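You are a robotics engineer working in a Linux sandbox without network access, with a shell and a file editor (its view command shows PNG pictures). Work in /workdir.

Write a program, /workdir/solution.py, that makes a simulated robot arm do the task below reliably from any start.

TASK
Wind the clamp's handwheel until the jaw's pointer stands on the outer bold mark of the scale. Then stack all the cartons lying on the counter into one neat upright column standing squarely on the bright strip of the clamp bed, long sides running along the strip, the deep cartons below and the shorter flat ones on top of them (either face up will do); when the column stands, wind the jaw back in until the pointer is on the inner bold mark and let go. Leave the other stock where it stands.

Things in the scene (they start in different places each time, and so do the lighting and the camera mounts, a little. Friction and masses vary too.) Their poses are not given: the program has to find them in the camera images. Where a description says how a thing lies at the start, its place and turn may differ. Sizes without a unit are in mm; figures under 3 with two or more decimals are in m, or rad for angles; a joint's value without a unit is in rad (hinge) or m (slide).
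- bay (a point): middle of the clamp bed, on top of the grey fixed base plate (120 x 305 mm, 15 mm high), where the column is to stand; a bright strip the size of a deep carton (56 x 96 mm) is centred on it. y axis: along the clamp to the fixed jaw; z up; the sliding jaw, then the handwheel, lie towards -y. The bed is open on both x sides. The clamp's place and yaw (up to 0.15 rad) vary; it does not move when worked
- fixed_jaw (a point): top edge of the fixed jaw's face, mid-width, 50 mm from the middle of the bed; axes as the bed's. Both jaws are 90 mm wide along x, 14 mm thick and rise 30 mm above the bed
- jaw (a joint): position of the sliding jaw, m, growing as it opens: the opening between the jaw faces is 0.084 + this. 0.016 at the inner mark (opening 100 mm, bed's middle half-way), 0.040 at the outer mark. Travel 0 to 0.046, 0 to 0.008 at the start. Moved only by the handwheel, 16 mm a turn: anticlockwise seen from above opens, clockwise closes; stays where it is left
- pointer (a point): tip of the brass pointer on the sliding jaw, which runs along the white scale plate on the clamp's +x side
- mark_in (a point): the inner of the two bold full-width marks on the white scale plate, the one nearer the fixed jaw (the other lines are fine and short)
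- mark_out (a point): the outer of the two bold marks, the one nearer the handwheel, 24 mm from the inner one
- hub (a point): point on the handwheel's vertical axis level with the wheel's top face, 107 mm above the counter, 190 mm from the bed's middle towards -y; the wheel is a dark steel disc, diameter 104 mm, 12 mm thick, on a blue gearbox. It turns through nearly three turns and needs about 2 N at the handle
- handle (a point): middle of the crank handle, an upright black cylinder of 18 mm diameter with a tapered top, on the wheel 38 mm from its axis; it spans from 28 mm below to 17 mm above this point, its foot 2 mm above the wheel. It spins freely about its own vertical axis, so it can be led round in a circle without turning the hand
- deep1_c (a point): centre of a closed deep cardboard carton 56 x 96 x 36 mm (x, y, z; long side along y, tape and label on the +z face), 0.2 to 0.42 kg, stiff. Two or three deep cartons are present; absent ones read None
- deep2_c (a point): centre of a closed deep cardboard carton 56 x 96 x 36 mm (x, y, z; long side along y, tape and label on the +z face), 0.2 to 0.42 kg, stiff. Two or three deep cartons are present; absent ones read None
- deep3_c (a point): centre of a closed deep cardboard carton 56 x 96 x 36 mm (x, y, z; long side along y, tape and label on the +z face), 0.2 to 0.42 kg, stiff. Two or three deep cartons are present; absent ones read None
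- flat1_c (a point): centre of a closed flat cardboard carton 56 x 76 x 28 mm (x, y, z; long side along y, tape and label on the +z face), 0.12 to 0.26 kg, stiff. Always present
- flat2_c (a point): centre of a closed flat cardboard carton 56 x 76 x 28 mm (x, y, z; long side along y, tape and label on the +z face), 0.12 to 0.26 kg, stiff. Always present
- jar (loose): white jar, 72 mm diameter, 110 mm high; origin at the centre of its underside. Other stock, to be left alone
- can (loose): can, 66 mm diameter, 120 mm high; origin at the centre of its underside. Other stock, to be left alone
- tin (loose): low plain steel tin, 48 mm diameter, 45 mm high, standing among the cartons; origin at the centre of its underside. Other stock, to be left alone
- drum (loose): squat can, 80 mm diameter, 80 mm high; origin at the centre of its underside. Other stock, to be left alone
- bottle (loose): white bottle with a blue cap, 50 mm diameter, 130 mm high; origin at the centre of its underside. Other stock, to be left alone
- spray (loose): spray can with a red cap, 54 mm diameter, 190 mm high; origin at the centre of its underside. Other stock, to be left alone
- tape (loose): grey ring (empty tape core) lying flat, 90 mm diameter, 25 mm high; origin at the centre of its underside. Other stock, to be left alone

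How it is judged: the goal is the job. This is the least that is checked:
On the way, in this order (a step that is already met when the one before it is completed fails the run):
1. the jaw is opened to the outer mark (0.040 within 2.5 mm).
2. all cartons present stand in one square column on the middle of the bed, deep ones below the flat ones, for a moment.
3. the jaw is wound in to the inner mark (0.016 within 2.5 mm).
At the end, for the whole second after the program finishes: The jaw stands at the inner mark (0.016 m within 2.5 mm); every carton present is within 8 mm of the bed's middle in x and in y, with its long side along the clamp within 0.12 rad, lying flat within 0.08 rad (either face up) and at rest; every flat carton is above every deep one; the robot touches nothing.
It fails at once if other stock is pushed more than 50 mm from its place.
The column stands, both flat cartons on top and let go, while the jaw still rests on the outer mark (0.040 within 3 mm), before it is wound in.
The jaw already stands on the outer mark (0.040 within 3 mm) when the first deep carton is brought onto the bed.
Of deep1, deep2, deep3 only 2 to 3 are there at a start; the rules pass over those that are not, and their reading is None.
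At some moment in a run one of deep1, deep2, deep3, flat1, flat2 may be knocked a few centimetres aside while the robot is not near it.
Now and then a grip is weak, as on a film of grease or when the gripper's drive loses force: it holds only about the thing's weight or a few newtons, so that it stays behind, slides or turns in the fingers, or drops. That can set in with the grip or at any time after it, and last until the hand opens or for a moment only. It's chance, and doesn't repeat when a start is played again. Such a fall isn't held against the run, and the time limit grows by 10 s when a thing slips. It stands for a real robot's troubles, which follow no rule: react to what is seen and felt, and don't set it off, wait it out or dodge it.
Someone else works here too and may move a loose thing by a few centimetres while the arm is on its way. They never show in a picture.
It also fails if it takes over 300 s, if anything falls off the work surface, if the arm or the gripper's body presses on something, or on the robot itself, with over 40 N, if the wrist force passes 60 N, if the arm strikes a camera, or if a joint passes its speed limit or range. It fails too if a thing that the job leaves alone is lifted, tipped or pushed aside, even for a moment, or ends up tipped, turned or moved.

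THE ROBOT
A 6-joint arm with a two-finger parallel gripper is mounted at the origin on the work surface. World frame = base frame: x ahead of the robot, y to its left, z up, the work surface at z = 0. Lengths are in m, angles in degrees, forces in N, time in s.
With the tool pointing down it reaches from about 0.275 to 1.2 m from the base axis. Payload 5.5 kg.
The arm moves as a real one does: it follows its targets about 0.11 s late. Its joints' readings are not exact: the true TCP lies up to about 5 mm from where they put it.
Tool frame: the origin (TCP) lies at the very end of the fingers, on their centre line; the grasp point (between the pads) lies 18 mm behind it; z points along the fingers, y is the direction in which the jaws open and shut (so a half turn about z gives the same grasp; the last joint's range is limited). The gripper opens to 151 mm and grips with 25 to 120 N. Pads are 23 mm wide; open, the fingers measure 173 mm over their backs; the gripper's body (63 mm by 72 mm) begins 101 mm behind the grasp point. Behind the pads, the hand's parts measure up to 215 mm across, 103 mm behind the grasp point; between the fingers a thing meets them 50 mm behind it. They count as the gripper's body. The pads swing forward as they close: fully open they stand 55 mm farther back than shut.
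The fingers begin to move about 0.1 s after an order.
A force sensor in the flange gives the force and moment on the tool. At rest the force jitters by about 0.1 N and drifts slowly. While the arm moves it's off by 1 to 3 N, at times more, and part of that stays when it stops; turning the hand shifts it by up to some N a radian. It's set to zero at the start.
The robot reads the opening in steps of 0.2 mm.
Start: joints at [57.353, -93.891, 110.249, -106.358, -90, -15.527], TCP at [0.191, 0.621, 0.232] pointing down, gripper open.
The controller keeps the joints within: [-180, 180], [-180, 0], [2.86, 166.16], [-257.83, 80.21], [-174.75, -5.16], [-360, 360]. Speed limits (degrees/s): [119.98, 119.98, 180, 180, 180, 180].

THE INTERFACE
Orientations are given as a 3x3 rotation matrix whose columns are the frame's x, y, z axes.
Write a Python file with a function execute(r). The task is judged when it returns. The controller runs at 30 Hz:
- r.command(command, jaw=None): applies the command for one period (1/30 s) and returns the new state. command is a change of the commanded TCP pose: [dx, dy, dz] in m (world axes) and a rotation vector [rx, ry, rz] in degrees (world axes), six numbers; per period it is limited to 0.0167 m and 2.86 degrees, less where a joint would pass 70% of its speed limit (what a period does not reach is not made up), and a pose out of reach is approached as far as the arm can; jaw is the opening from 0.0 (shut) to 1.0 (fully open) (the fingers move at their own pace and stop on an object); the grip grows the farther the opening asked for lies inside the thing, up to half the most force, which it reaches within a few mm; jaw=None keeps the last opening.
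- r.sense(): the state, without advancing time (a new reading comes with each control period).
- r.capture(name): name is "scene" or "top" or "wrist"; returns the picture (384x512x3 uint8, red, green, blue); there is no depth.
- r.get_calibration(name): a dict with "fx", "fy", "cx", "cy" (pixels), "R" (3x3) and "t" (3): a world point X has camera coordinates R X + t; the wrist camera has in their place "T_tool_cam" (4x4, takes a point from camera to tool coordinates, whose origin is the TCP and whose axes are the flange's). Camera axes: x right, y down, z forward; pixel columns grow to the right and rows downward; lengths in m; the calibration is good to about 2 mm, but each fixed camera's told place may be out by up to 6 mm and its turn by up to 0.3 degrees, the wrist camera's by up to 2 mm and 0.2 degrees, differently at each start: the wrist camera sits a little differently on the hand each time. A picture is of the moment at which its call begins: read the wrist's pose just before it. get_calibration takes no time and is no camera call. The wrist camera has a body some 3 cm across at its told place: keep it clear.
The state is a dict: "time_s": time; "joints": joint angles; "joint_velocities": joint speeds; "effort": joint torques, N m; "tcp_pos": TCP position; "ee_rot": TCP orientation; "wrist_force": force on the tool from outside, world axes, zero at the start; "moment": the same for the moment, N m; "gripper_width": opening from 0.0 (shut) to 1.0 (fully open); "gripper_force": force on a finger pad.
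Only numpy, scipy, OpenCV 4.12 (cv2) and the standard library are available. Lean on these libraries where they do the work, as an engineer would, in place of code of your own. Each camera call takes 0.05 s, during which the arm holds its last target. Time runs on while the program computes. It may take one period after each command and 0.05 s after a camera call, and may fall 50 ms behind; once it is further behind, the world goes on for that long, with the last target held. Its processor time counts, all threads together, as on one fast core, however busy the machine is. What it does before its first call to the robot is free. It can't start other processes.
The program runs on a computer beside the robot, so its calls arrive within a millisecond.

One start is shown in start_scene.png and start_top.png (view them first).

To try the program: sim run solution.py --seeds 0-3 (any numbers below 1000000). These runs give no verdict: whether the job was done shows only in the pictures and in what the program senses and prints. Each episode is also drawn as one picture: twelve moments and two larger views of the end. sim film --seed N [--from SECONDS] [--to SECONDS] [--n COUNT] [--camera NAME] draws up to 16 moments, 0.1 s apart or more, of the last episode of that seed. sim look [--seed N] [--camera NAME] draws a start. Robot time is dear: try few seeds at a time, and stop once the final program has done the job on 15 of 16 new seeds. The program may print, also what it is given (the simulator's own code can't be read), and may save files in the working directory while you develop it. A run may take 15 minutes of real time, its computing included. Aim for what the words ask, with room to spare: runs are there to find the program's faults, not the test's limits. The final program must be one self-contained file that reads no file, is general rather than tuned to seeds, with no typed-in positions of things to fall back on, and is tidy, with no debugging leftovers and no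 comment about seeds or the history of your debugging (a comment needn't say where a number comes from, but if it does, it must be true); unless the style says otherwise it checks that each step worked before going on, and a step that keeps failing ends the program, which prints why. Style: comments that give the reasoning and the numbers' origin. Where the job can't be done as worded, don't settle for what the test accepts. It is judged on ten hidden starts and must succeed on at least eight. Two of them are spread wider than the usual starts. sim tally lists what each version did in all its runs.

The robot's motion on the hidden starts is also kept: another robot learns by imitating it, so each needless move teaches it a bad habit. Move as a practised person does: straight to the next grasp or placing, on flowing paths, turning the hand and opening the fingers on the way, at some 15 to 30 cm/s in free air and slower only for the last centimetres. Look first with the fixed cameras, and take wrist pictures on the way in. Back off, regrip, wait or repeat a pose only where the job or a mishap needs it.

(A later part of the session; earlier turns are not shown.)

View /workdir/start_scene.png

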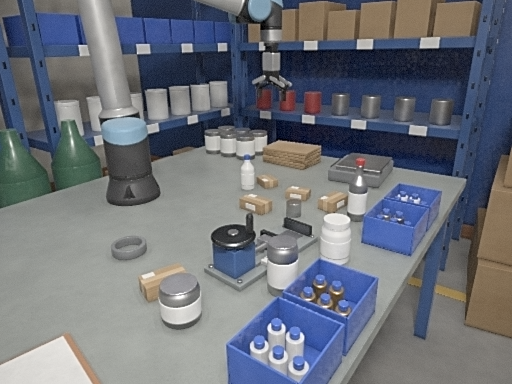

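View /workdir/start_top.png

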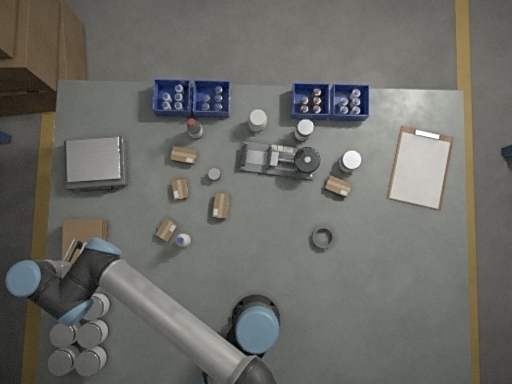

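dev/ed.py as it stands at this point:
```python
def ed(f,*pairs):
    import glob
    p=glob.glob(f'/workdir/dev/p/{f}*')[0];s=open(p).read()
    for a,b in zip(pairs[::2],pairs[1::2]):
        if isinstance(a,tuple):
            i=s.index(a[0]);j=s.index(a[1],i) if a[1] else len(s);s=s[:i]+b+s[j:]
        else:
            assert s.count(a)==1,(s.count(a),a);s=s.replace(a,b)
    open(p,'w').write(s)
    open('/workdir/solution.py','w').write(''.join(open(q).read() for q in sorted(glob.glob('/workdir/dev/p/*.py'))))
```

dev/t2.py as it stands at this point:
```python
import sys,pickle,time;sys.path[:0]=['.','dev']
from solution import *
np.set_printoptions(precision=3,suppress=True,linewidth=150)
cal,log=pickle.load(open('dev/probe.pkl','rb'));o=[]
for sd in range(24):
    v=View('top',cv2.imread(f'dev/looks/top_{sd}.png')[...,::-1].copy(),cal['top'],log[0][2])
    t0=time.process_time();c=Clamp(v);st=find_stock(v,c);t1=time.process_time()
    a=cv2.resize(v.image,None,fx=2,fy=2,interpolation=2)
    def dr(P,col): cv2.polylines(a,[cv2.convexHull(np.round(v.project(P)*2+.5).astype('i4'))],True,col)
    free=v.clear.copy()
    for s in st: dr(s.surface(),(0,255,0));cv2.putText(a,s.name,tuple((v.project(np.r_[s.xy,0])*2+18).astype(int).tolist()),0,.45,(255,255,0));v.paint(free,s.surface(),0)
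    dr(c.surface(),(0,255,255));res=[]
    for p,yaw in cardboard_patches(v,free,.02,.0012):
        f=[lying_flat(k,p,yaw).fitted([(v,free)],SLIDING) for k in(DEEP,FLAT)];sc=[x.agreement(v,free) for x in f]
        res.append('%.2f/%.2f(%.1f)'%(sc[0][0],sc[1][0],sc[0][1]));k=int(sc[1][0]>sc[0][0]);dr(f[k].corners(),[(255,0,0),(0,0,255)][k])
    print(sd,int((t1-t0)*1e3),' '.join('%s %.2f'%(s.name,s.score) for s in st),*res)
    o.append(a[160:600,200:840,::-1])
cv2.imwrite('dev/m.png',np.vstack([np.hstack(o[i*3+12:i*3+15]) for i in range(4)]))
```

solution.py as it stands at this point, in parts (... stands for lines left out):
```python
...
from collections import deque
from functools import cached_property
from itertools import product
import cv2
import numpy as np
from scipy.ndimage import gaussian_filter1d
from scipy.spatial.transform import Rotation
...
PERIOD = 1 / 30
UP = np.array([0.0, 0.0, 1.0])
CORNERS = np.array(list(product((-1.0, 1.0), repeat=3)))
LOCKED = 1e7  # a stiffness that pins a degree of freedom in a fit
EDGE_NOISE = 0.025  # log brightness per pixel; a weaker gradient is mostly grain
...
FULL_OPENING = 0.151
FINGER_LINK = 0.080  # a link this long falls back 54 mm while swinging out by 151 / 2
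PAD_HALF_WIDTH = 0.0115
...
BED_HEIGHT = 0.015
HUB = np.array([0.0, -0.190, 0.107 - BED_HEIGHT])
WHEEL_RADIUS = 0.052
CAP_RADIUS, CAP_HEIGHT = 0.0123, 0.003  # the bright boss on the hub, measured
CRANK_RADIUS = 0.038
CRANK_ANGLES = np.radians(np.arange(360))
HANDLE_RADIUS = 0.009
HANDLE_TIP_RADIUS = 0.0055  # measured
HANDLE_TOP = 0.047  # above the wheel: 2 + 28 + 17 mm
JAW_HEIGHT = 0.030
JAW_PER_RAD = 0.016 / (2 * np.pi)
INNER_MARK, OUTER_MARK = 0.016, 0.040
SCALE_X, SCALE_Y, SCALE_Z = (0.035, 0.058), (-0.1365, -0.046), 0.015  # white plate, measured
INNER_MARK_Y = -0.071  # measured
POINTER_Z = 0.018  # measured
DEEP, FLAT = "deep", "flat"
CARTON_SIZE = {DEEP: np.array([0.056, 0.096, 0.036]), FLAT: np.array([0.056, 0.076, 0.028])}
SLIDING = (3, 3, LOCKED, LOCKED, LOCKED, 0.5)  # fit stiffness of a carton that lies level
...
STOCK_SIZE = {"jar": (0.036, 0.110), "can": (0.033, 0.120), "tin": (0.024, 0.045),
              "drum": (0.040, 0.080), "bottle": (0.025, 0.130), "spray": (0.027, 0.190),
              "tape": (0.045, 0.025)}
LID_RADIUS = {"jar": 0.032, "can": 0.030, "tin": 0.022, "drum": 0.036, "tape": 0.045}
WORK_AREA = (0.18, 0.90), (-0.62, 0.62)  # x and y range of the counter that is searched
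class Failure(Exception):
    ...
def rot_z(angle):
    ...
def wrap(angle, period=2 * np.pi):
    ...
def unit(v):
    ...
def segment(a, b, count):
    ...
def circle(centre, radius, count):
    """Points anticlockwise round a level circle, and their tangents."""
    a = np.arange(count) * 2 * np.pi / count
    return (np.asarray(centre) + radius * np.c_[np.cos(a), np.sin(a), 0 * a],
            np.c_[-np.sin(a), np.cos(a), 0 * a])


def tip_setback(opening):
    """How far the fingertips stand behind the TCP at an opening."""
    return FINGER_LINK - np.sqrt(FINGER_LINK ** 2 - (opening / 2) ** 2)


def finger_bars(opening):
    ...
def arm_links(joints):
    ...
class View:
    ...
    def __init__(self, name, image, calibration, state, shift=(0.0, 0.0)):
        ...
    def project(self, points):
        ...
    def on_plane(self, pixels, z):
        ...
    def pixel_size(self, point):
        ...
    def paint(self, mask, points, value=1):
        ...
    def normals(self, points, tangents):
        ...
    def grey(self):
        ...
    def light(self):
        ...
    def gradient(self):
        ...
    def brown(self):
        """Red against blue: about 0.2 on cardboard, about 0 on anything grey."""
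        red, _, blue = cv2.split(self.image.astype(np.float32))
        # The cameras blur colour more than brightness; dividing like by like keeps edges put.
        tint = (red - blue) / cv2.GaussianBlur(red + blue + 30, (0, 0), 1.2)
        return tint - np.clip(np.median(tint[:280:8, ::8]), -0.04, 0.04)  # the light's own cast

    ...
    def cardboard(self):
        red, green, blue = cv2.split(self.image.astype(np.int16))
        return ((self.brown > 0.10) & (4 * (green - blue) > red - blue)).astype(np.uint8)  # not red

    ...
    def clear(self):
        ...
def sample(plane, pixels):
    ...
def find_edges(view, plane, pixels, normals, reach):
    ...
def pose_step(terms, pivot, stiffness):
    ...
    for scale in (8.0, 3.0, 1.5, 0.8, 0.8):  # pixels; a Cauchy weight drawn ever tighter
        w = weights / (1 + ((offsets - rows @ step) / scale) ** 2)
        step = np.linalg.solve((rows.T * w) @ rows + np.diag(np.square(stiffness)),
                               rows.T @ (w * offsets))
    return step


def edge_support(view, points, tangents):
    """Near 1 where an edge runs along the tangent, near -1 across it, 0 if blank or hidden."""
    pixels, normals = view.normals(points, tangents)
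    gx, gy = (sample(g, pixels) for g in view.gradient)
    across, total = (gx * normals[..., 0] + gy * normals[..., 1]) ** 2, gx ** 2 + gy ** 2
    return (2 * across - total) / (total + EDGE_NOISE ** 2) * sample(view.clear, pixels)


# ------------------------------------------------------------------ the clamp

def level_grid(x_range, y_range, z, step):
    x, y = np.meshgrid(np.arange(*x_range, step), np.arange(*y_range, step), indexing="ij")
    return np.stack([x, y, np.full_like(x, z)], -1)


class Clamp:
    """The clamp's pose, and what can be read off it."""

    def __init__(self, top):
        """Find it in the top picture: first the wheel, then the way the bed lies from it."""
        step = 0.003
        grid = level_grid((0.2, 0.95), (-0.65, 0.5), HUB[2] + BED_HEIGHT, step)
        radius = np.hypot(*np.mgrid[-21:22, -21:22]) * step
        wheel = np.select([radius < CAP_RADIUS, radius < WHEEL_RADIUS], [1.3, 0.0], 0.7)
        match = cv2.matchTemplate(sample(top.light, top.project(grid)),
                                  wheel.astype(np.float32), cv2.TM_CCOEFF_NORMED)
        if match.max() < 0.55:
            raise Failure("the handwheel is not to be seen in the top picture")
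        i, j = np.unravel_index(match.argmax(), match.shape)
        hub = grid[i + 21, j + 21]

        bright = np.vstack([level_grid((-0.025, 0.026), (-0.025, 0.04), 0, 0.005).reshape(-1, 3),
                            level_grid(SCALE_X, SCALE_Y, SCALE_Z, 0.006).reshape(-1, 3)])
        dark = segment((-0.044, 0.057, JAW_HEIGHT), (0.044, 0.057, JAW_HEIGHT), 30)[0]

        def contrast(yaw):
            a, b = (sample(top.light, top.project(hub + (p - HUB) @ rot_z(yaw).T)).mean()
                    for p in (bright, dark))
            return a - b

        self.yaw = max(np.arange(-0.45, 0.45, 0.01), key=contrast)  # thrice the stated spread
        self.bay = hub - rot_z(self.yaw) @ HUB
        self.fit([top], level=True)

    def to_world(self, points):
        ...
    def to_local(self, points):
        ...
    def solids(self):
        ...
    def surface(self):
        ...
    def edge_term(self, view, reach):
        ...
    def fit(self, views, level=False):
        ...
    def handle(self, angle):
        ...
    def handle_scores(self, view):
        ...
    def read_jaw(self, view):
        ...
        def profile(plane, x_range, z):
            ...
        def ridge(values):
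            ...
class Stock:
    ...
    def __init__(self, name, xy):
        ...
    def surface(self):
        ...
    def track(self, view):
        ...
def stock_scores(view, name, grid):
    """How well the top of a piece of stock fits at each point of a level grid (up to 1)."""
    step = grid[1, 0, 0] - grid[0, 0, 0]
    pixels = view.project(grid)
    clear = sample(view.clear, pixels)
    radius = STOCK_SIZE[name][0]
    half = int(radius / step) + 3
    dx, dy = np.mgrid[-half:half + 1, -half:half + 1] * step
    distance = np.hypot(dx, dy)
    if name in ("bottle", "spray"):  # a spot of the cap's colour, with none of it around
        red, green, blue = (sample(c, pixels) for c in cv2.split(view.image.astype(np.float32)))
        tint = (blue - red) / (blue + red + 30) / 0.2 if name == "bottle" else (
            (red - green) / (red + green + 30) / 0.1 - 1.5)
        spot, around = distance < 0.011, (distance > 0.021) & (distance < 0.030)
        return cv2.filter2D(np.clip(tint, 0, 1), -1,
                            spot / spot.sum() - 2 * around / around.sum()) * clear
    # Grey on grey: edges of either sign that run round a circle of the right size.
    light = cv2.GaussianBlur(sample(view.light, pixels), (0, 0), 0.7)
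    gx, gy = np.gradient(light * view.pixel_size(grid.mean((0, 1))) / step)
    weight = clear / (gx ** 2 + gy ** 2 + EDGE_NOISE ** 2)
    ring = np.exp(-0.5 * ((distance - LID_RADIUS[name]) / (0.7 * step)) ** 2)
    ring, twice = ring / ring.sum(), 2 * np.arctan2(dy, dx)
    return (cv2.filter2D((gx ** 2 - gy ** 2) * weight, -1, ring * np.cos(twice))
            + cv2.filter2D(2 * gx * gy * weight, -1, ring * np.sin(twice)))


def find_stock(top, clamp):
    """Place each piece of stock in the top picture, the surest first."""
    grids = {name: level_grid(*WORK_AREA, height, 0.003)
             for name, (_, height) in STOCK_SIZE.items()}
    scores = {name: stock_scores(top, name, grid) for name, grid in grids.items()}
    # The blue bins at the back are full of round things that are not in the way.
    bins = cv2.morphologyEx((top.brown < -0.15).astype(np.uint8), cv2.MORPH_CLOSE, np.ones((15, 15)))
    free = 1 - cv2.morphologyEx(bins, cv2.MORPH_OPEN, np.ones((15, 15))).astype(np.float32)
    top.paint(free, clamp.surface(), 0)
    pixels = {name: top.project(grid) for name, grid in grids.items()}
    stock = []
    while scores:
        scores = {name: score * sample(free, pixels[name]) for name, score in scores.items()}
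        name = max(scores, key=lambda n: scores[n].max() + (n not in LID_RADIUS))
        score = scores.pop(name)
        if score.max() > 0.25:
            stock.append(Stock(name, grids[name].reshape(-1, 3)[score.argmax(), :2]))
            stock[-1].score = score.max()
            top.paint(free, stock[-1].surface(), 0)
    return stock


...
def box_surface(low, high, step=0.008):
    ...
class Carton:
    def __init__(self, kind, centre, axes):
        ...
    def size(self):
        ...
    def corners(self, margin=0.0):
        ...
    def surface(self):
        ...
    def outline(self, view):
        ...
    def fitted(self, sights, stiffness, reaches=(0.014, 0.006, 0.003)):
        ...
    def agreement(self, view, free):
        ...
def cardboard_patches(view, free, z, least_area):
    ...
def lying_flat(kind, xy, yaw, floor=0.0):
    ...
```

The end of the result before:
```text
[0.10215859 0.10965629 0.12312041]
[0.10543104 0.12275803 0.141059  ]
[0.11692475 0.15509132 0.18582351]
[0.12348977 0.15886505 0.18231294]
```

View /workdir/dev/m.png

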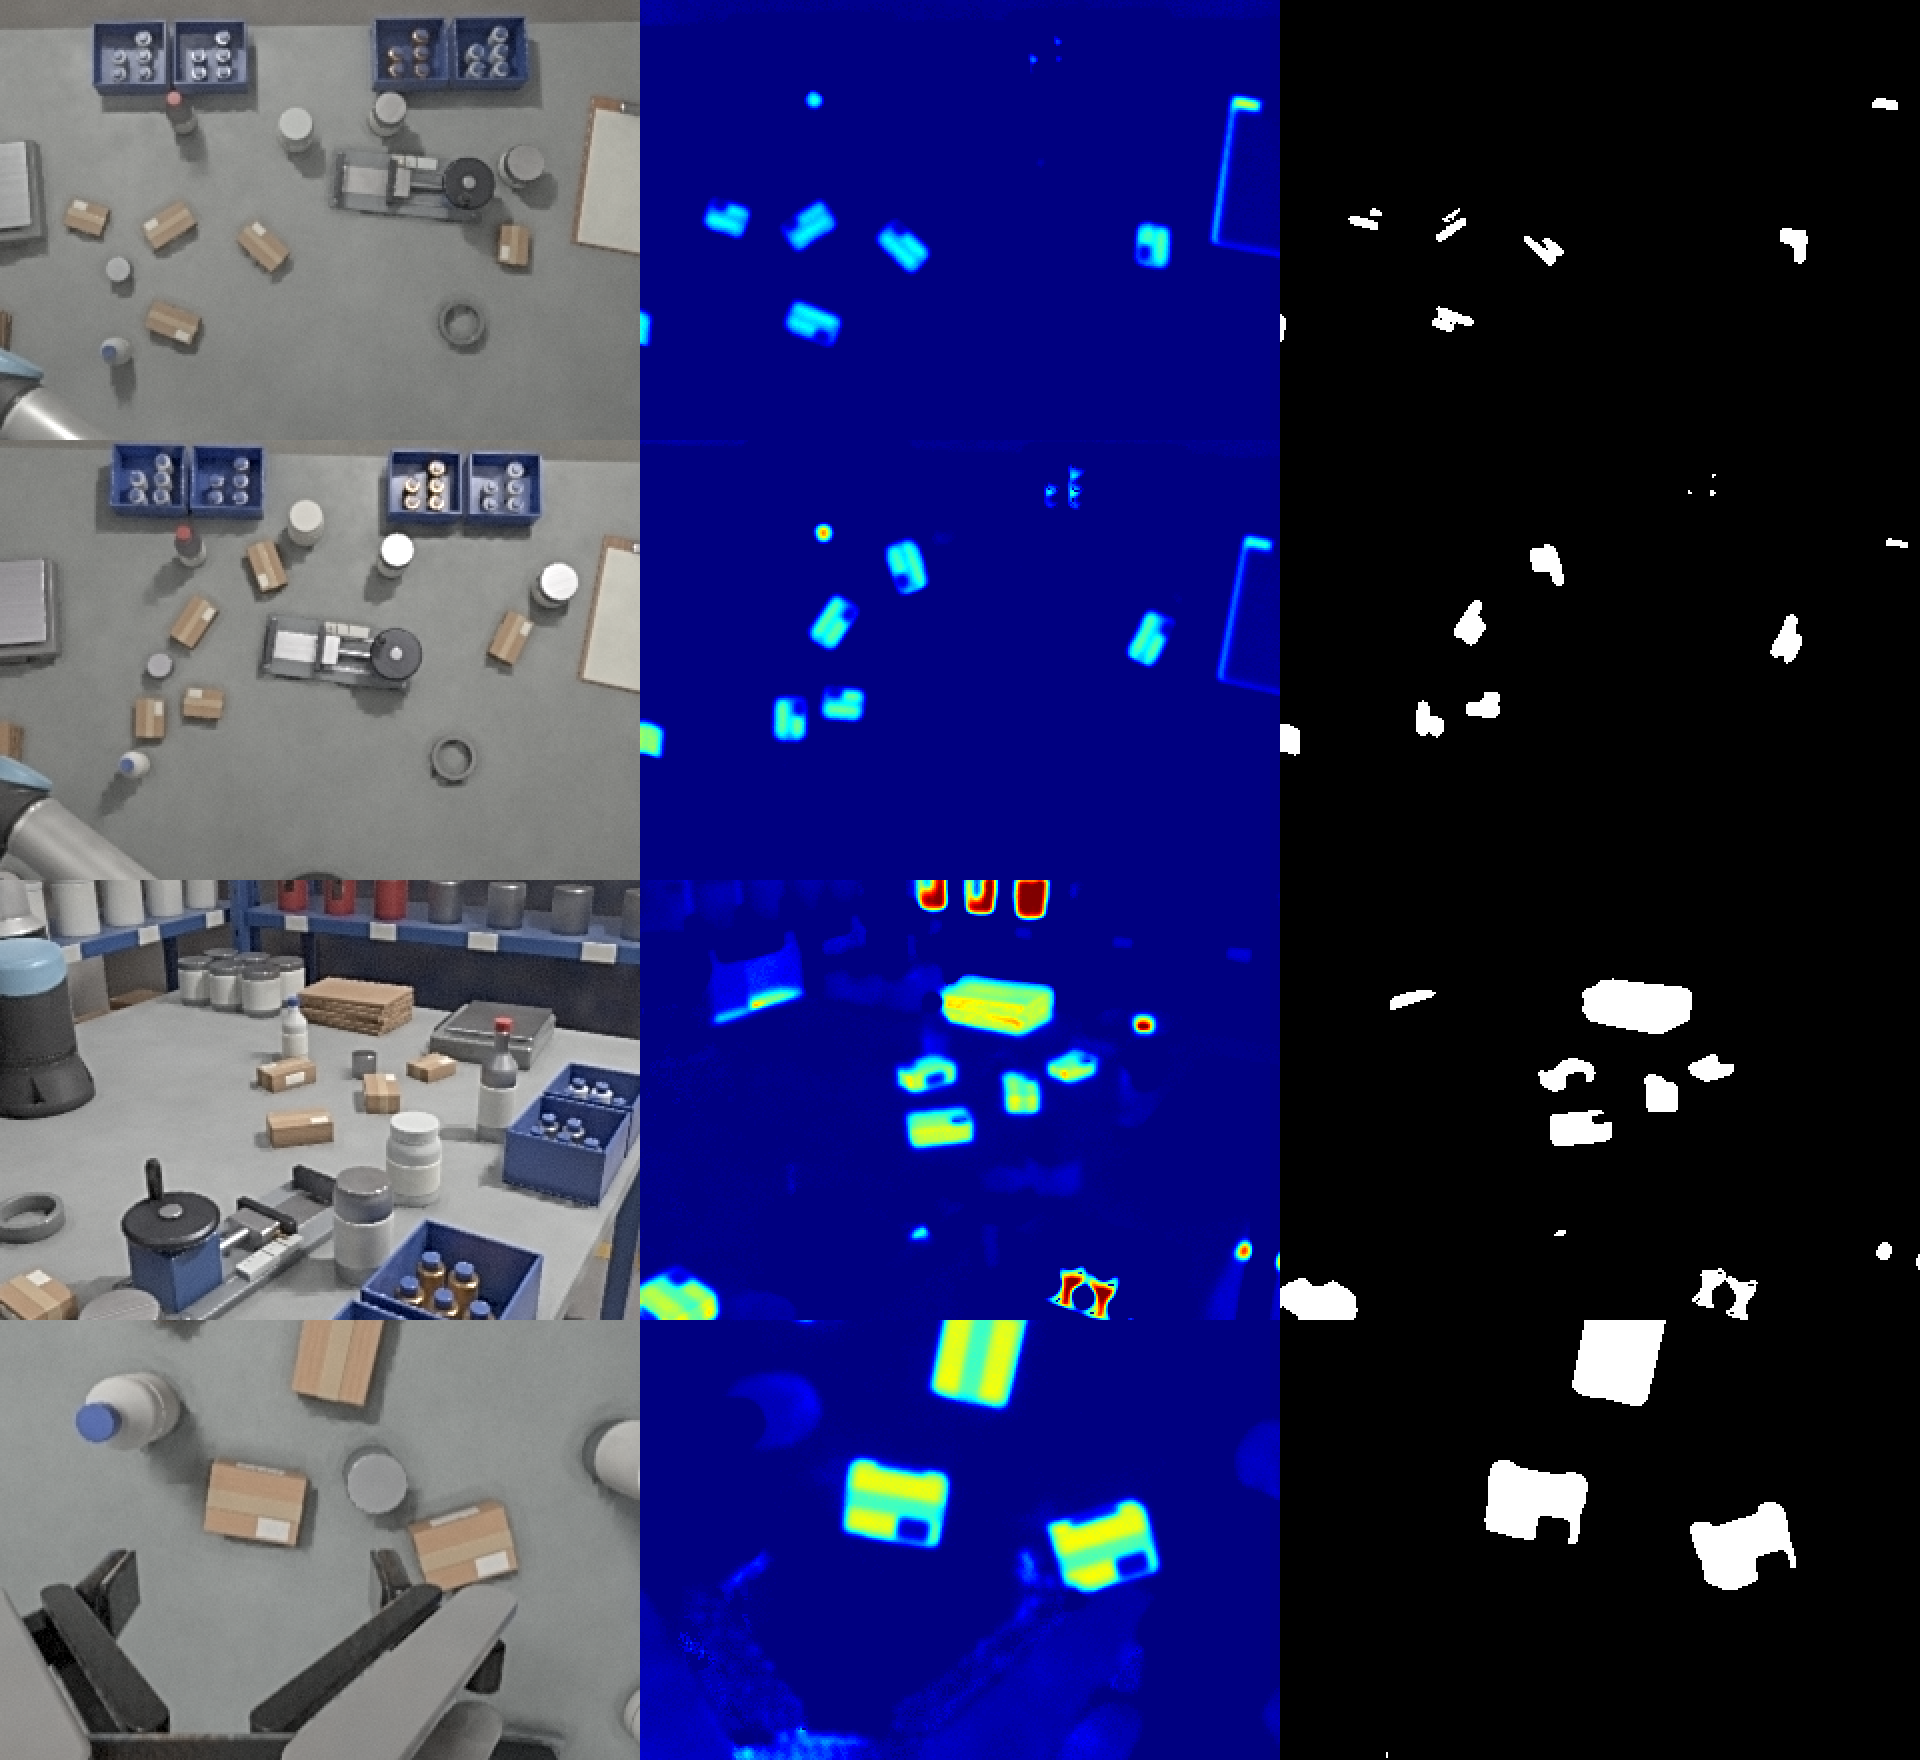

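```bash
cd /workdir/dev; python3 - <<'E'
from ed import ed
ed('20',("        return tint - np.clip","\n\n    @cached"),'''        counter = self.project(level_grid(*WORK_AREA, 0.0, 0.025))
        cast = sample(tint, counter)[sample(self.clear, counter) > 0.99]  # the light's own colour
        return tint - (np.clip(np.median(cast), -0.04, 0.04) if cast.size else 0)''',
"about 0.2 on cardboard","0.12 to 0.2 on cardboard",
"self.brown > 0.10","self.brown > 0.07",
("        red, green, blue = cv2.split(self.image.astype(np.int16))","\n\n    @cached"),'''        red, green, blue = cv2.split(self.image.astype(np.int16))
        not_red = 5 * (green - blue) > red - blue
        return ((self.brown > 0.07) & not_red).astype(np.uint8)''',
"def tip_setback",'''def level_grid(x_range, y_range, z, step):
    x, y = np.meshgrid(np.arange(*x_range, step), np.arange(*y_range, step), indexing="ij")
    return np.stack([x, y, np.full_like(x, z)], -1)


def tip_setback''',
"def edge_support",'''def ring_scores(view, grid, radius):
    """At each point of a level grid, how well edges of either sign ring it (up to 1)."""
    step = grid[1, 0, 0] - grid[0, 0, 0]
    pixels = view.project(grid)
    light = cv2.GaussianBlur(sample(view.light, pixels), (0, 0), 0.7)
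    gx, gy = np.gradient(light * float(view.pixel_size(grid[0, 0] / 2 + grid[-1, -1] / 2) / step))
    weight = sample(view.clear, pixels) / (gx ** 2 + gy ** 2 + EDGE_NOISE ** 2)
    half = int(radius / step) + 3
    dx, dy = np.mgrid[-half:half + 1, -half:half + 1] * step
    ring = np.exp(-0.5 * ((np.hypot(dx, dy) - radius) / (0.7 * step)) ** 2)
    ring, twice = ring / ring.sum(), 2 * np.arctan2(dy, dx)  # doubling the angle drops the sign
    return (cv2.filter2D((gx ** 2 - gy ** 2) * weight, -1, ring * np.cos(twice))
            + cv2.filter2D(2 * gx * gy * weight, -1, ring * np.sin(twice)))


def edge_support''')
ed('30',("def level_grid","class Clamp"),"",
("        if match.max() < 0.55","\n        bright ="),'''        # Glare can turn the wheel as grey as the counter; its two circles show even then.
        score = (np.pad(match, 21) + ring_scores(top, grid, WHEEL_RADIUS)
                 + ring_scores(top, grid, CAP_RADIUS))
        self.score = score
        if score.max() < 1.4:
            raise Failure("the handwheel is not to be seen in the top picture")
        hub = grid.reshape(-1, 3)[score.argmax()]
''')
ed('40',("    step = grid[1, 0, 0]","def find_stock"),'''    if name in LID_RADIUS:
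        return ring_scores(view, grid, LID_RADIUS[name])
    # The other two show a small spot of their cap's colour, with none of it around.
    step = grid[1, 0, 0] - grid[0, 0, 0]
    pixels = view.project(grid)
    red, green, blue = (sample(c, pixels) for c in cv2.split(view.image.astype(np.float32)))
    tint = (blue - red if name == "bottle" else red + np.minimum(blue, green) - 2 * green)
    half = int(0.030 / step)
    distance = np.hypot(*np.mgrid[-half:half + 1, -half:half + 1]) * step
    spot, around = distance < 0.012, (distance > 0.022) & (distance < 0.030)
    return sample(view.clear, pixels) * cv2.filter2D(
        np.clip(tint / (red + blue + 30) / 0.14 - 0.2, 0, 1), -1,
        spot / spot.sum() - 2 * around / around.sum())


''')
E
cd ..; sed -i 's/range(24)/range(80)/; s/print(sd,int/sc=c.score;i,j=np.unravel_index(sc.argmax(),sc.shape);m=sc.max();sc[i-8:i+8,j-8:j+8]=0;print(sd,"%.2f %.2f %.2f"%(m,sc.max(),c.hits),int/; s/%s %.2f.%(s.name,/%s%.2f'"'"'%(s.name[:2],/; s/(%.1f)//; s/,sc\[0\]\[1\])/)/' dev/t2.py; python3 dev/t2.py
```

View /workdir/dev/m.png

```text
0 2.42 1.62 0.97 400 sp0.99 bo0.67 ca0.94 dr0.93 ti0.79 ja0.77 ta0.56 0.89/0.84 0.90/0.77 0.90/0.79 0.72/0.88 0.22/0.22
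1 2.39 1.51 0.91 420 sp0.99 bo0.84 ca0.96 dr0.92 ti0.91 ja0.80 ta0.73 0.87/0.80 0.72/0.88 0.94/0.83 0.88/0.80 0.75/0.87 0.39/0.48
2 2.56 1.73 0.96 341 sp0.96 bo0.72 ti0.90 ca0.89 dr0.83 ja0.80 ta0.61 0.94/0.79 0.74/0.91 0.68/0.85 0.94/0.76 0.93/0.84 0.21/0.20
3 2.50 1.79 0.96 379 sp0.92 bo0.68 ca0.89 dr0.82 ti0.69 ta0.67 ja0.64 0.93/0.84 0.91/0.76 0.71/0.89 0.72/0.85
4 2.43 1.57 0.96 378 sp0.99 bo0.77 ca0.93 dr0.93 ta0.79 ti0.75 ja0.75 0.73/0.90 0.70/0.88 0.89/0.82 0.92/0.86 0.59/0.62
5 2.54 1.58 0.99 304 sp0.99 bo0.79 ca0.88 ja0.87 dr0.72 ti0.67 ta0.50 0.73/0.87 0.94/0.78 0.94/0.76 0.92/0.83 0.19/0.21
6 2.52 1.51 1.00 332 sp0.97 bo0.74 dr0.90 ca0.89 ja0.81 ti0.81 ta0.69 0.68/0.86 0.86/0.80 0.86/0.83 0.67/0.84 0.84/0.80 0.22/0.21
7 2.46 1.79 0.97 305 sp0.98 bo0.85 ca0.93 dr0.90 ti0.88 ja0.84 ta0.66 0.89/0.79 0.70/0.87 0.91/0.79 0.66/0.85 0.92/0.77
8 2.44 1.41 0.89 230 sp0.99 bo0.75 ca0.94 ti0.91 dr0.86 ja0.73 ta0.72 0.92/0.80 0.87/0.80 0.75/0.92 0.73/0.88 0.93/0.79 0.21/0.21
9 2.63 1.81 0.99 307 sp0.94 bo0.67 ca0.93 dr0.86 ti0.85 ja0.78 ta0.61 0.71/0.90 0.72/0.90 0.86/0.79 0.92/0.87 0.87/0.77 0.35/0.47
10 2.38 1.38 0.94 250 sp0.96 bo0.75 dr0.93 ca0.89 ja0.86 ti0.69 ta0.62 0.88/0.83 0.90/0.84 0.69/0.87 0.86/0.80 0.65/0.82 0.25/0.25
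11 2.46 1.54 0.91 238 sp0.97 bo0.87 ca0.90 ti0.79 ta0.77 ja0.75 dr0.63 0.76/0.91 0.93/0.82 0.71/0.88 0.92/0.83 0.87/0.77 0.21/0.21
12 2.55 1.56 0.99 365 sp0.93 bo0.86 dr0.95 ti0.89 ca0.85 ja0.84 ta0.72 0.94/0.81 0.92/0.80 0.89/0.80 0.71/0.90 0.69/0.87
13 2.51 1.85 0.97 377 sp0.96 bo0.57 ti0.95 dr0.94 ca0.93 ja0.84 ta0.64 0.89/0.79 0.66/0.85 0.87/0.79 0.72/0.91 0.90/0.78 0.37/0.47
14 1.98 1.48 0.90 381 sp0.99 bo0.80 dr0.92 ja0.92 ca0.89 ti0.87 ta0.70 0.85/0.77 0.91/0.80 0.90/0.79 0.67/0.84 0.69/0.84
15 1.43 1.42 0.24 400 sp0.89 bo0.77 dr0.95 ti0.94 ca0.93 ja0.88 ta0.71 0.86/0.81 0.63/0.81 0.68/0.85 0.88/0.78
16 2.44 1.51 0.94 400 sp0.95 bo0.91 dr0.92 ca0.92 ja0.86 ti0.71 ta0.70 0.92/0.82 0.93/0.76 0.75/0.92 0.71/0.88 0.90/0.79 0.21/0.22
17 2.62 1.76 1.00 354 sp0.97 bo0.62 ca0.88 dr0.86 ja0.75 ti0.72 ta0.48 0.85/0.81 0.84/0.78 0.65/0.82 0.89/0.83
18 2.58 1.40 0.96 398 sp0.97 bo0.90 ca0.94 dr0.94 ti0.87 ja0.83 ta0.69 0.71/0.87 0.91/0.81 0.89/0.76 0.94/0.85 0.74/0.91 0.22/0.22
19 2.28 1.42 0.94 393 sp0.87 bo0.72 dr0.96 ca0.94 ti0.90 ja0.79 ta0.67 0.88/0.83 0.68/0.83 0.68/0.85 0.88/0.77 0.60/0.62
20 2.32 1.44 0.89 397 sp0.98 bo0.86 ca0.93 ti0.90 dr0.87 ja0.82 ta0.72 0.75/0.87 0.86/0.78 0.72/0.87 0.89/0.78
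21 2.46 1.79 0.98 355 sp0.59 bo0.58 ti0.90 ca0.89 ja0.72 dr0.70 ta0.51 0.89/0.71 0.85/0.79 0.64/0.80 0.82/0.80 0.21/0.22 0.39/0.50
22 2.39 1.65 0.99 331 bo0.84 sp0.78 ca0.91 dr0.91 ti0.90 ja0.89 ta0.63 0.88/0.81 0.73/0.89 0.95/0.75 0.70/0.85
23 2.13 1.47 0.95 242 sp0.98 bo0.79 ca0.96 dr0.96 ti0.92 ja0.92 ta0.67 0.70/0.89 0.65/0.85 0.86/0.81 0.88/0.81 0.88/0.74 0.36/0.42
24 2.68 1.57 0.95 282 sp0.97 bo0.64 ti0.96 dr0.92 ca0.88 ja0.82 ta0.69 0.73/0.86 0.87/0.76 0.93/0.81 0.91/0.82 0.77/0.92 0.22/0.22
25 2.12 1.61 0.92 270 sp0.98 bo0.63 dr0.96 ca0.94 ja0.90 ti0.89 ta0.66 0.72/0.91 0.65/0.85 0.88/0.79 0.91/0.77
26 2.41 1.52 0.99 245 sp1.00 bo0.72 dr0.95 ca0.88 ti0.82 ja0.75 ta0.61 0.90/0.79 0.64/0.82 0.69/0.86 0.93/0.76 0.38/0.48
27 2.19 1.65 0.92 224 sp0.99 bo0.71 ca0.97 ti0.95 ja0.92 dr0.86 ta0.57 0.78/0.93 0.90/0.82 0.89/0.81 0.76/0.91 0.93/0.81
28 1.92 1.48 0.85 244 sp0.99 bo0.81 ca0.96 dr0.96 ti0.90 ja0.89 ta0.65 0.71/0.84 0.93/0.76 0.74/0.92 0.88/0.77 0.21/0.22
29 2.28 1.59 0.93 243 sp0.96 bo0.78 ti0.91 dr0.90 ca0.86 ja0.79 ta0.59 0.70/0.89 0.92/0.81 0.69/0.86 0.93/0.82 0.23/0.22
30 2.19 1.30 0.92 239 sp0.94 bo0.83 dr0.96 ti0.95 ca0.90 ja0.86 ta0.65 0.85/0.79 0.67/0.84 0.91/0.78 0.68/0.80 0.22/0.22 0.91/0.77 0.39/0.49
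31 2.48 1.45 0.95 269 sp0.99 bo0.87 ca0.93 ti0.86 dr0.84 ta0.76 ja0.73 0.68/0.87 0.72/0.90 0.93/0.79 0.90/0.80 0.39/0.57
32 2.75 1.71 1.00 275 sp0.99 bo0.76 ca0.92 ti0.92 dr0.90 ja0.83 ta0.67 0.88/0.80 0.72/0.90 0.87/0.79 0.70/0.88 0.40/0.50
33 2.10 1.57 1.00 322 sp0.98 bo0.75 dr0.93 ca0.92 ti0.89 ja0.85 ta0.60 0.73/0.90 0.71/0.87 0.91/0.82 0.90/0.81 0.22/0.21
34 2.00 1.44 0.91 300 sp0.97 bo0.72 ca0.97 dr0.96 ti0.91 ja0.86 ta0.68 0.81/0.82 0.68/0.84 0.90/0.74 0.87/0.80 0.68/0.85
35 2.34 1.50 0.98 405 sp0.95 bo0.80 ca0.93 dr0.93 ti0.88 ja0.83 ta0.64 0.92/0.77 0.91/0.82 0.71/0.93 0.71/0.90 0.89/0.81 0.22/0.23
36 2.16 1.29 0.92 360 sp0.96 bo0.70 ca0.97 ti0.94 ja0.94 dr0.92 ta0.71 0.88/0.80 0.92/0.81 0.72/0.89 0.74/0.89 0.91/0.84 0.37/0.44
37 2.62 1.68 0.99 324 sp1.00 bo0.81 ca0.94 dr0.91 ja0.76 ti0.67 ta0.48 0.94/0.77 0.88/0.80 0.73/0.88 0.19/0.21
38 2.14 1.47 0.90 263 sp0.98 bo0.74 ca0.95 dr0.95 ti0.91 ja0.90 ta0.66 0.90/0.79 0.66/0.86 0.92/0.81 0.71/0.88 0.91/0.76
39 1.59 1.53 0.83 246 sp0.98 bo0.81 dr0.96 ca0.95 ti0.94 ja0.91 ta0.72 0.70/0.85 0.72/0.89 0.85/0.81 0.90/0.80
40 2.44 1.79 0.96 246 sp0.98 bo0.55 dr0.91 ca0.90 ti0.87 ja0.75 ta0.65 0.65/0.82 0.83/0.80 0.89/0.84 0.62/0.80
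41 2.28 1.65 0.89 260 sp0.96 bo0.82 ca0.95 dr0.94 ti0.72 ta0.67 ja0.45 0.93/0.77 0.67/0.84 0.93/0.80 0.69/0.85 0.40/0.49
42 2.13 1.48 0.91 266 sp0.98 bo0.73 ca0.95 ja0.91 dr0.89 ti0.88 ta0.67 0.84/0.82 0.89/0.82 0.66/0.84 0.69/0.88 0.86/0.80
43 2.65 1.72 0.97 274 sp0.99 bo0.69 ca0.95 dr0.94 ja0.88 ti0.79 ta0.51 0.87/0.75 0.90/0.79 0.90/0.79 0.77/0.91 0.22/0.22
44 2.59 1.75 0.99 260 sp0.95 bo0.73 ti0.93 ca0.90 dr0.79 ja0.77 ta0.67 0.68/0.86 0.89/0.81 0.95/0.79 0.69/0.85 0.38/0.47
45 1.92 1.45 0.96 252 sp0.99 bo0.76 dr0.95 ca0.89 ti0.69 ja0.64 ta0.64 0.96/0.80 0.74/0.89 0.76/0.91 0.92/0.81 0.24/0.25
46 2.39 1.61 0.96 269 sp0.98 bo0.83 dr0.94 ca0.92 ta0.66 ja0.62 ti0.54 0.90/0.77 0.88/0.81 0.74/0.92 0.73/0.91 0.89/0.78 0.39/0.48
47 2.51 1.59 0.99 352 bo0.86 sp0.83 ti0.91 ca0.91 dr0.90 ja0.78 ta0.61 0.73/0.86 0.76/0.89 0.90/0.81 0.93/0.78 0.93/0.76 0.37/0.48
48 2.43 1.70 0.96 405 sp0.98 bo0.75 dr0.89 ti0.89 ca0.86 ja0.73 ta0.60 0.75/0.90 0.87/0.80 0.79/0.94 0.86/0.79 0.95/0.81 0.22/0.25
49 2.34 1.46 0.99 446 sp0.85 bo0.69 ti0.93 ca0.90 dr0.90 ja0.87 ta0.81 0.88/0.81 0.89/0.85 0.68/0.81 0.87/0.79 0.67/0.84 0.21/0.21 0.59/0.63
50 2.31 1.41 0.89 402 sp0.94 bo0.91 ca0.95 ti0.92 dr0.89 ja0.81 ta0.68 0.79/0.89 0.91/0.75 0.74/0.88 0.87/0.79 0.40/0.49
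51 2.41 1.49 0.98 353 sp0.99 bo0.75 dr0.93 ca0.92 ti0.78 ja0.77 ta0.61 0.78/0.94 0.71/0.87 0.90/0.81 0.90/0.81 0.40/0.48
52 2.58 1.40 0.96 408 sp0.99 bo0.83 dr0.88 ti0.86 ca0.82 ja0.78 ta0.74 0.90/0.81 0.74/0.92 0.93/0.80 0.73/0.89 0.21/0.23
53 1.71 1.37 0.86 386 sp0.98 bo0.83 dr0.97 ca0.95 ti0.94 ja0.88 ta0.68 0.67/0.84 0.88/0.80 0.91/0.78 0.74/0.88 0.37/0.47
54 2.52 1.81 0.98 354 sp0.95 bo0.71 dr0.95 ca0.92 ja0.88 ti0.77 ta0.64 0.88/0.79 0.64/0.81 0.61/0.78 0.82/0.82
55 2.39 1.53 0.91 269 sp0.94 bo0.73 ca0.92 dr0.89 ja0.89 ti0.71 ta0.70 0.73/0.91 0.93/0.81 0.91/0.77 0.75/0.94 0.39/0.49
56 2.54 1.62 0.93 268 sp0.98 bo0.77 dr0.94 ca0.93 ti0.90 ja0.88 ta0.67 0.68/0.85 0.89/0.83 0.69/0.90 0.89/0.81 0.93/0.79 0.39/0.57
57 2.68 1.75 1.00 247 sp0.98 bo0.70 dr0.94 ca0.92 ja0.75 ti0.70 ta0.49 0.91/0.80 0.93/0.82 0.77/0.94 0.21/0.21
58 2.50 1.69 0.98 270 sp0.99 bo0.65 dr0.92 ca0.91 ja0.82 ta0.79 ti0.69 0.87/0.77 0.89/0.79 0.70/0.87 0.68/0.85
59 2.37 1.62 0.96 317 bo0.89 sp0.87 ca0.92 dr0.86 ti0.81 ja0.80 ta0.46 0.79/0.92 0.94/0.80 0.91/0.81 0.21/0.21
60 2.16 1.34 0.91 411 sp0.92 bo0.72 dr0.96 ca0.93 ti0.90 ja0.83 ta0.68 0.90/0.78 0.65/0.82 0.65/0.83 0.85/0.78 0.82/0.82 0.37/0.45
61 2.08 1.52 0.94 410 bo0.79 sp0.72 ti0.94 ca0.94 dr0.84 ja0.79 ta0.66 0.74/0.87 0.90/0.74 0.88/0.76 0.72/0.85 0.22/0.23
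62 2.52 1.63 0.99 275 sp0.98 bo0.90 dr0.94 ca0.93 ti0.88 ja0.75 ta0.65 0.72/0.90 0.87/0.77 0.67/0.87 0.91/0.80 0.38/0.49
63 2.40 1.44 0.99 261 sp0.88 bo0.68 ca0.93 ja0.91 dr0.89 ti0.83 ta0.57 0.89/0.77 0.77/0.93 0.75/0.84 0.95/0.78 0.90/0.81 0.21/0.22
64 2.46 1.52 0.97 268 sp0.99 bo0.79 dr0.92 ca0.91 ja0.89 ti0.74 ta0.67 0.72/0.88 0.70/0.86 0.92/0.82 0.87/0.83 0.22/0.23
65 2.31 1.41 0.87 262 sp0.91 bo0.85 dr0.95 ca0.92 ti0.90 ja0.83 ta0.71 0.77/0.93 0.91/0.77 0.74/0.90 0.91/0.79
66 2.02 1.25 0.95 264 sp0.99 bo0.85 dr0.95 ca0.95 ja0.85 ti0.82 ta0.65 0.88/0.82 0.94/0.79 0.93/0.82 0.70/0.87 0.68/0.88 0.22/0.23
67 2.63 1.40 0.99 265 sp0.99 bo0.63 ca0.90 dr0.86 ti0.86 ja0.82 ta0.54 0.75/0.89 0.90/0.82 0.91/0.82 0.75/0.93 0.38/0.49
68 2.17 1.27 0.91 367 sp0.89 bo0.86 ti0.95 dr0.94 ca0.92 ja0.83 ta0.68 0.92/0.80 0.90/0.80 0.72/0.89 0.71/0.88
69 1.85 1.47 0.87 379 sp0.88 bo0.79 dr0.96 ca0.93 ti0.86 ja0.81 ta0.72 0.90/0.78 0.65/0.88 0.87/0.78 0.73/0.92 0.90/0.77 0.41/0.46
70 2.02 1.37 0.90 402 sp0.94 bo0.86 dr0.96 ca0.95 ti0.92 ja0.85 ta0.67 0.71/0.87 0.63/0.82 0.90/0.78 0.95/0.79 0.87/0.75 0.43/0.48
71 2.49 1.49 0.95 373 sp0.79 bo0.41 dr0.93 ca0.91 ti0.91 ja0.86 ta0.60 0.66/0.83 0.86/0.73 0.68/0.86 0.80/0.76 0.21/0.21
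72 2.36 1.67 0.96 381 sp0.94 bo0.67 ca0.87 ti0.85 dr0.78 ja0.64 ta0.49 0.94/0.82 0.66/0.82 0.91/0.77 0.93/0.76 0.67/0.84
73 2.06 1.28 0.89 402 sp0.97 bo0.79 dr0.94 ti0.92 ca0.87 ta0.70 ja0.63 0.73/0.89 0.66/0.85 0.88/0.79 0.89/0.80 0.93/0.84
74 2.26 1.26 0.99 416 sp0.78 bo0.76 ti0.95 dr0.93 ja0.92 ca0.91 ta0.68 0.91/0.80 0.72/0.87 0.90/0.79 0.76/0.91 0.38/0.46
75 2.23 1.69 0.93 383 sp0.98 bo0.78 ca0.95 ti0.92 ja0.90 dr0.85 ta0.72 0.92/0.81 0.65/0.82 0.86/0.83 0.92/0.76 0.69/0.86 0.23/0.24
76 2.25 1.45 0.89 396 sp0.98 bo0.86 ca0.93 dr0.93 ti0.87 ja0.83 ta0.68 0.77/0.89 0.94/0.77 0.86/0.80 0.78/0.91 0.38/0.48
77 2.57 1.51 0.96 395 sp0.97 bo0.59 ti0.94 ca0.92 dr0.88 ja0.80 ta0.61 0.94/0.86 0.73/0.91 0.89/0.87 0.67/0.83 0.94/0.82 0.23/0.21
78 2.56 1.77 0.92 271 sp0.97 bo0.72 ca0.91 ti0.89 dr0.86 ja0.81 ta0.61 0.77/0.91 0.90/0.78 0.90/0.78 0.71/0.86 0.94/0.79 0.61/0.39
79 2.13 1.51 0.89 278 sp0.96 bo0.63 ca0.97 dr0.94 ja0.92 ta0.65 ti0.53 0.92/0.80 0.90/0.84 0.74/0.90 0.87/0.81 0.72/0.90
```

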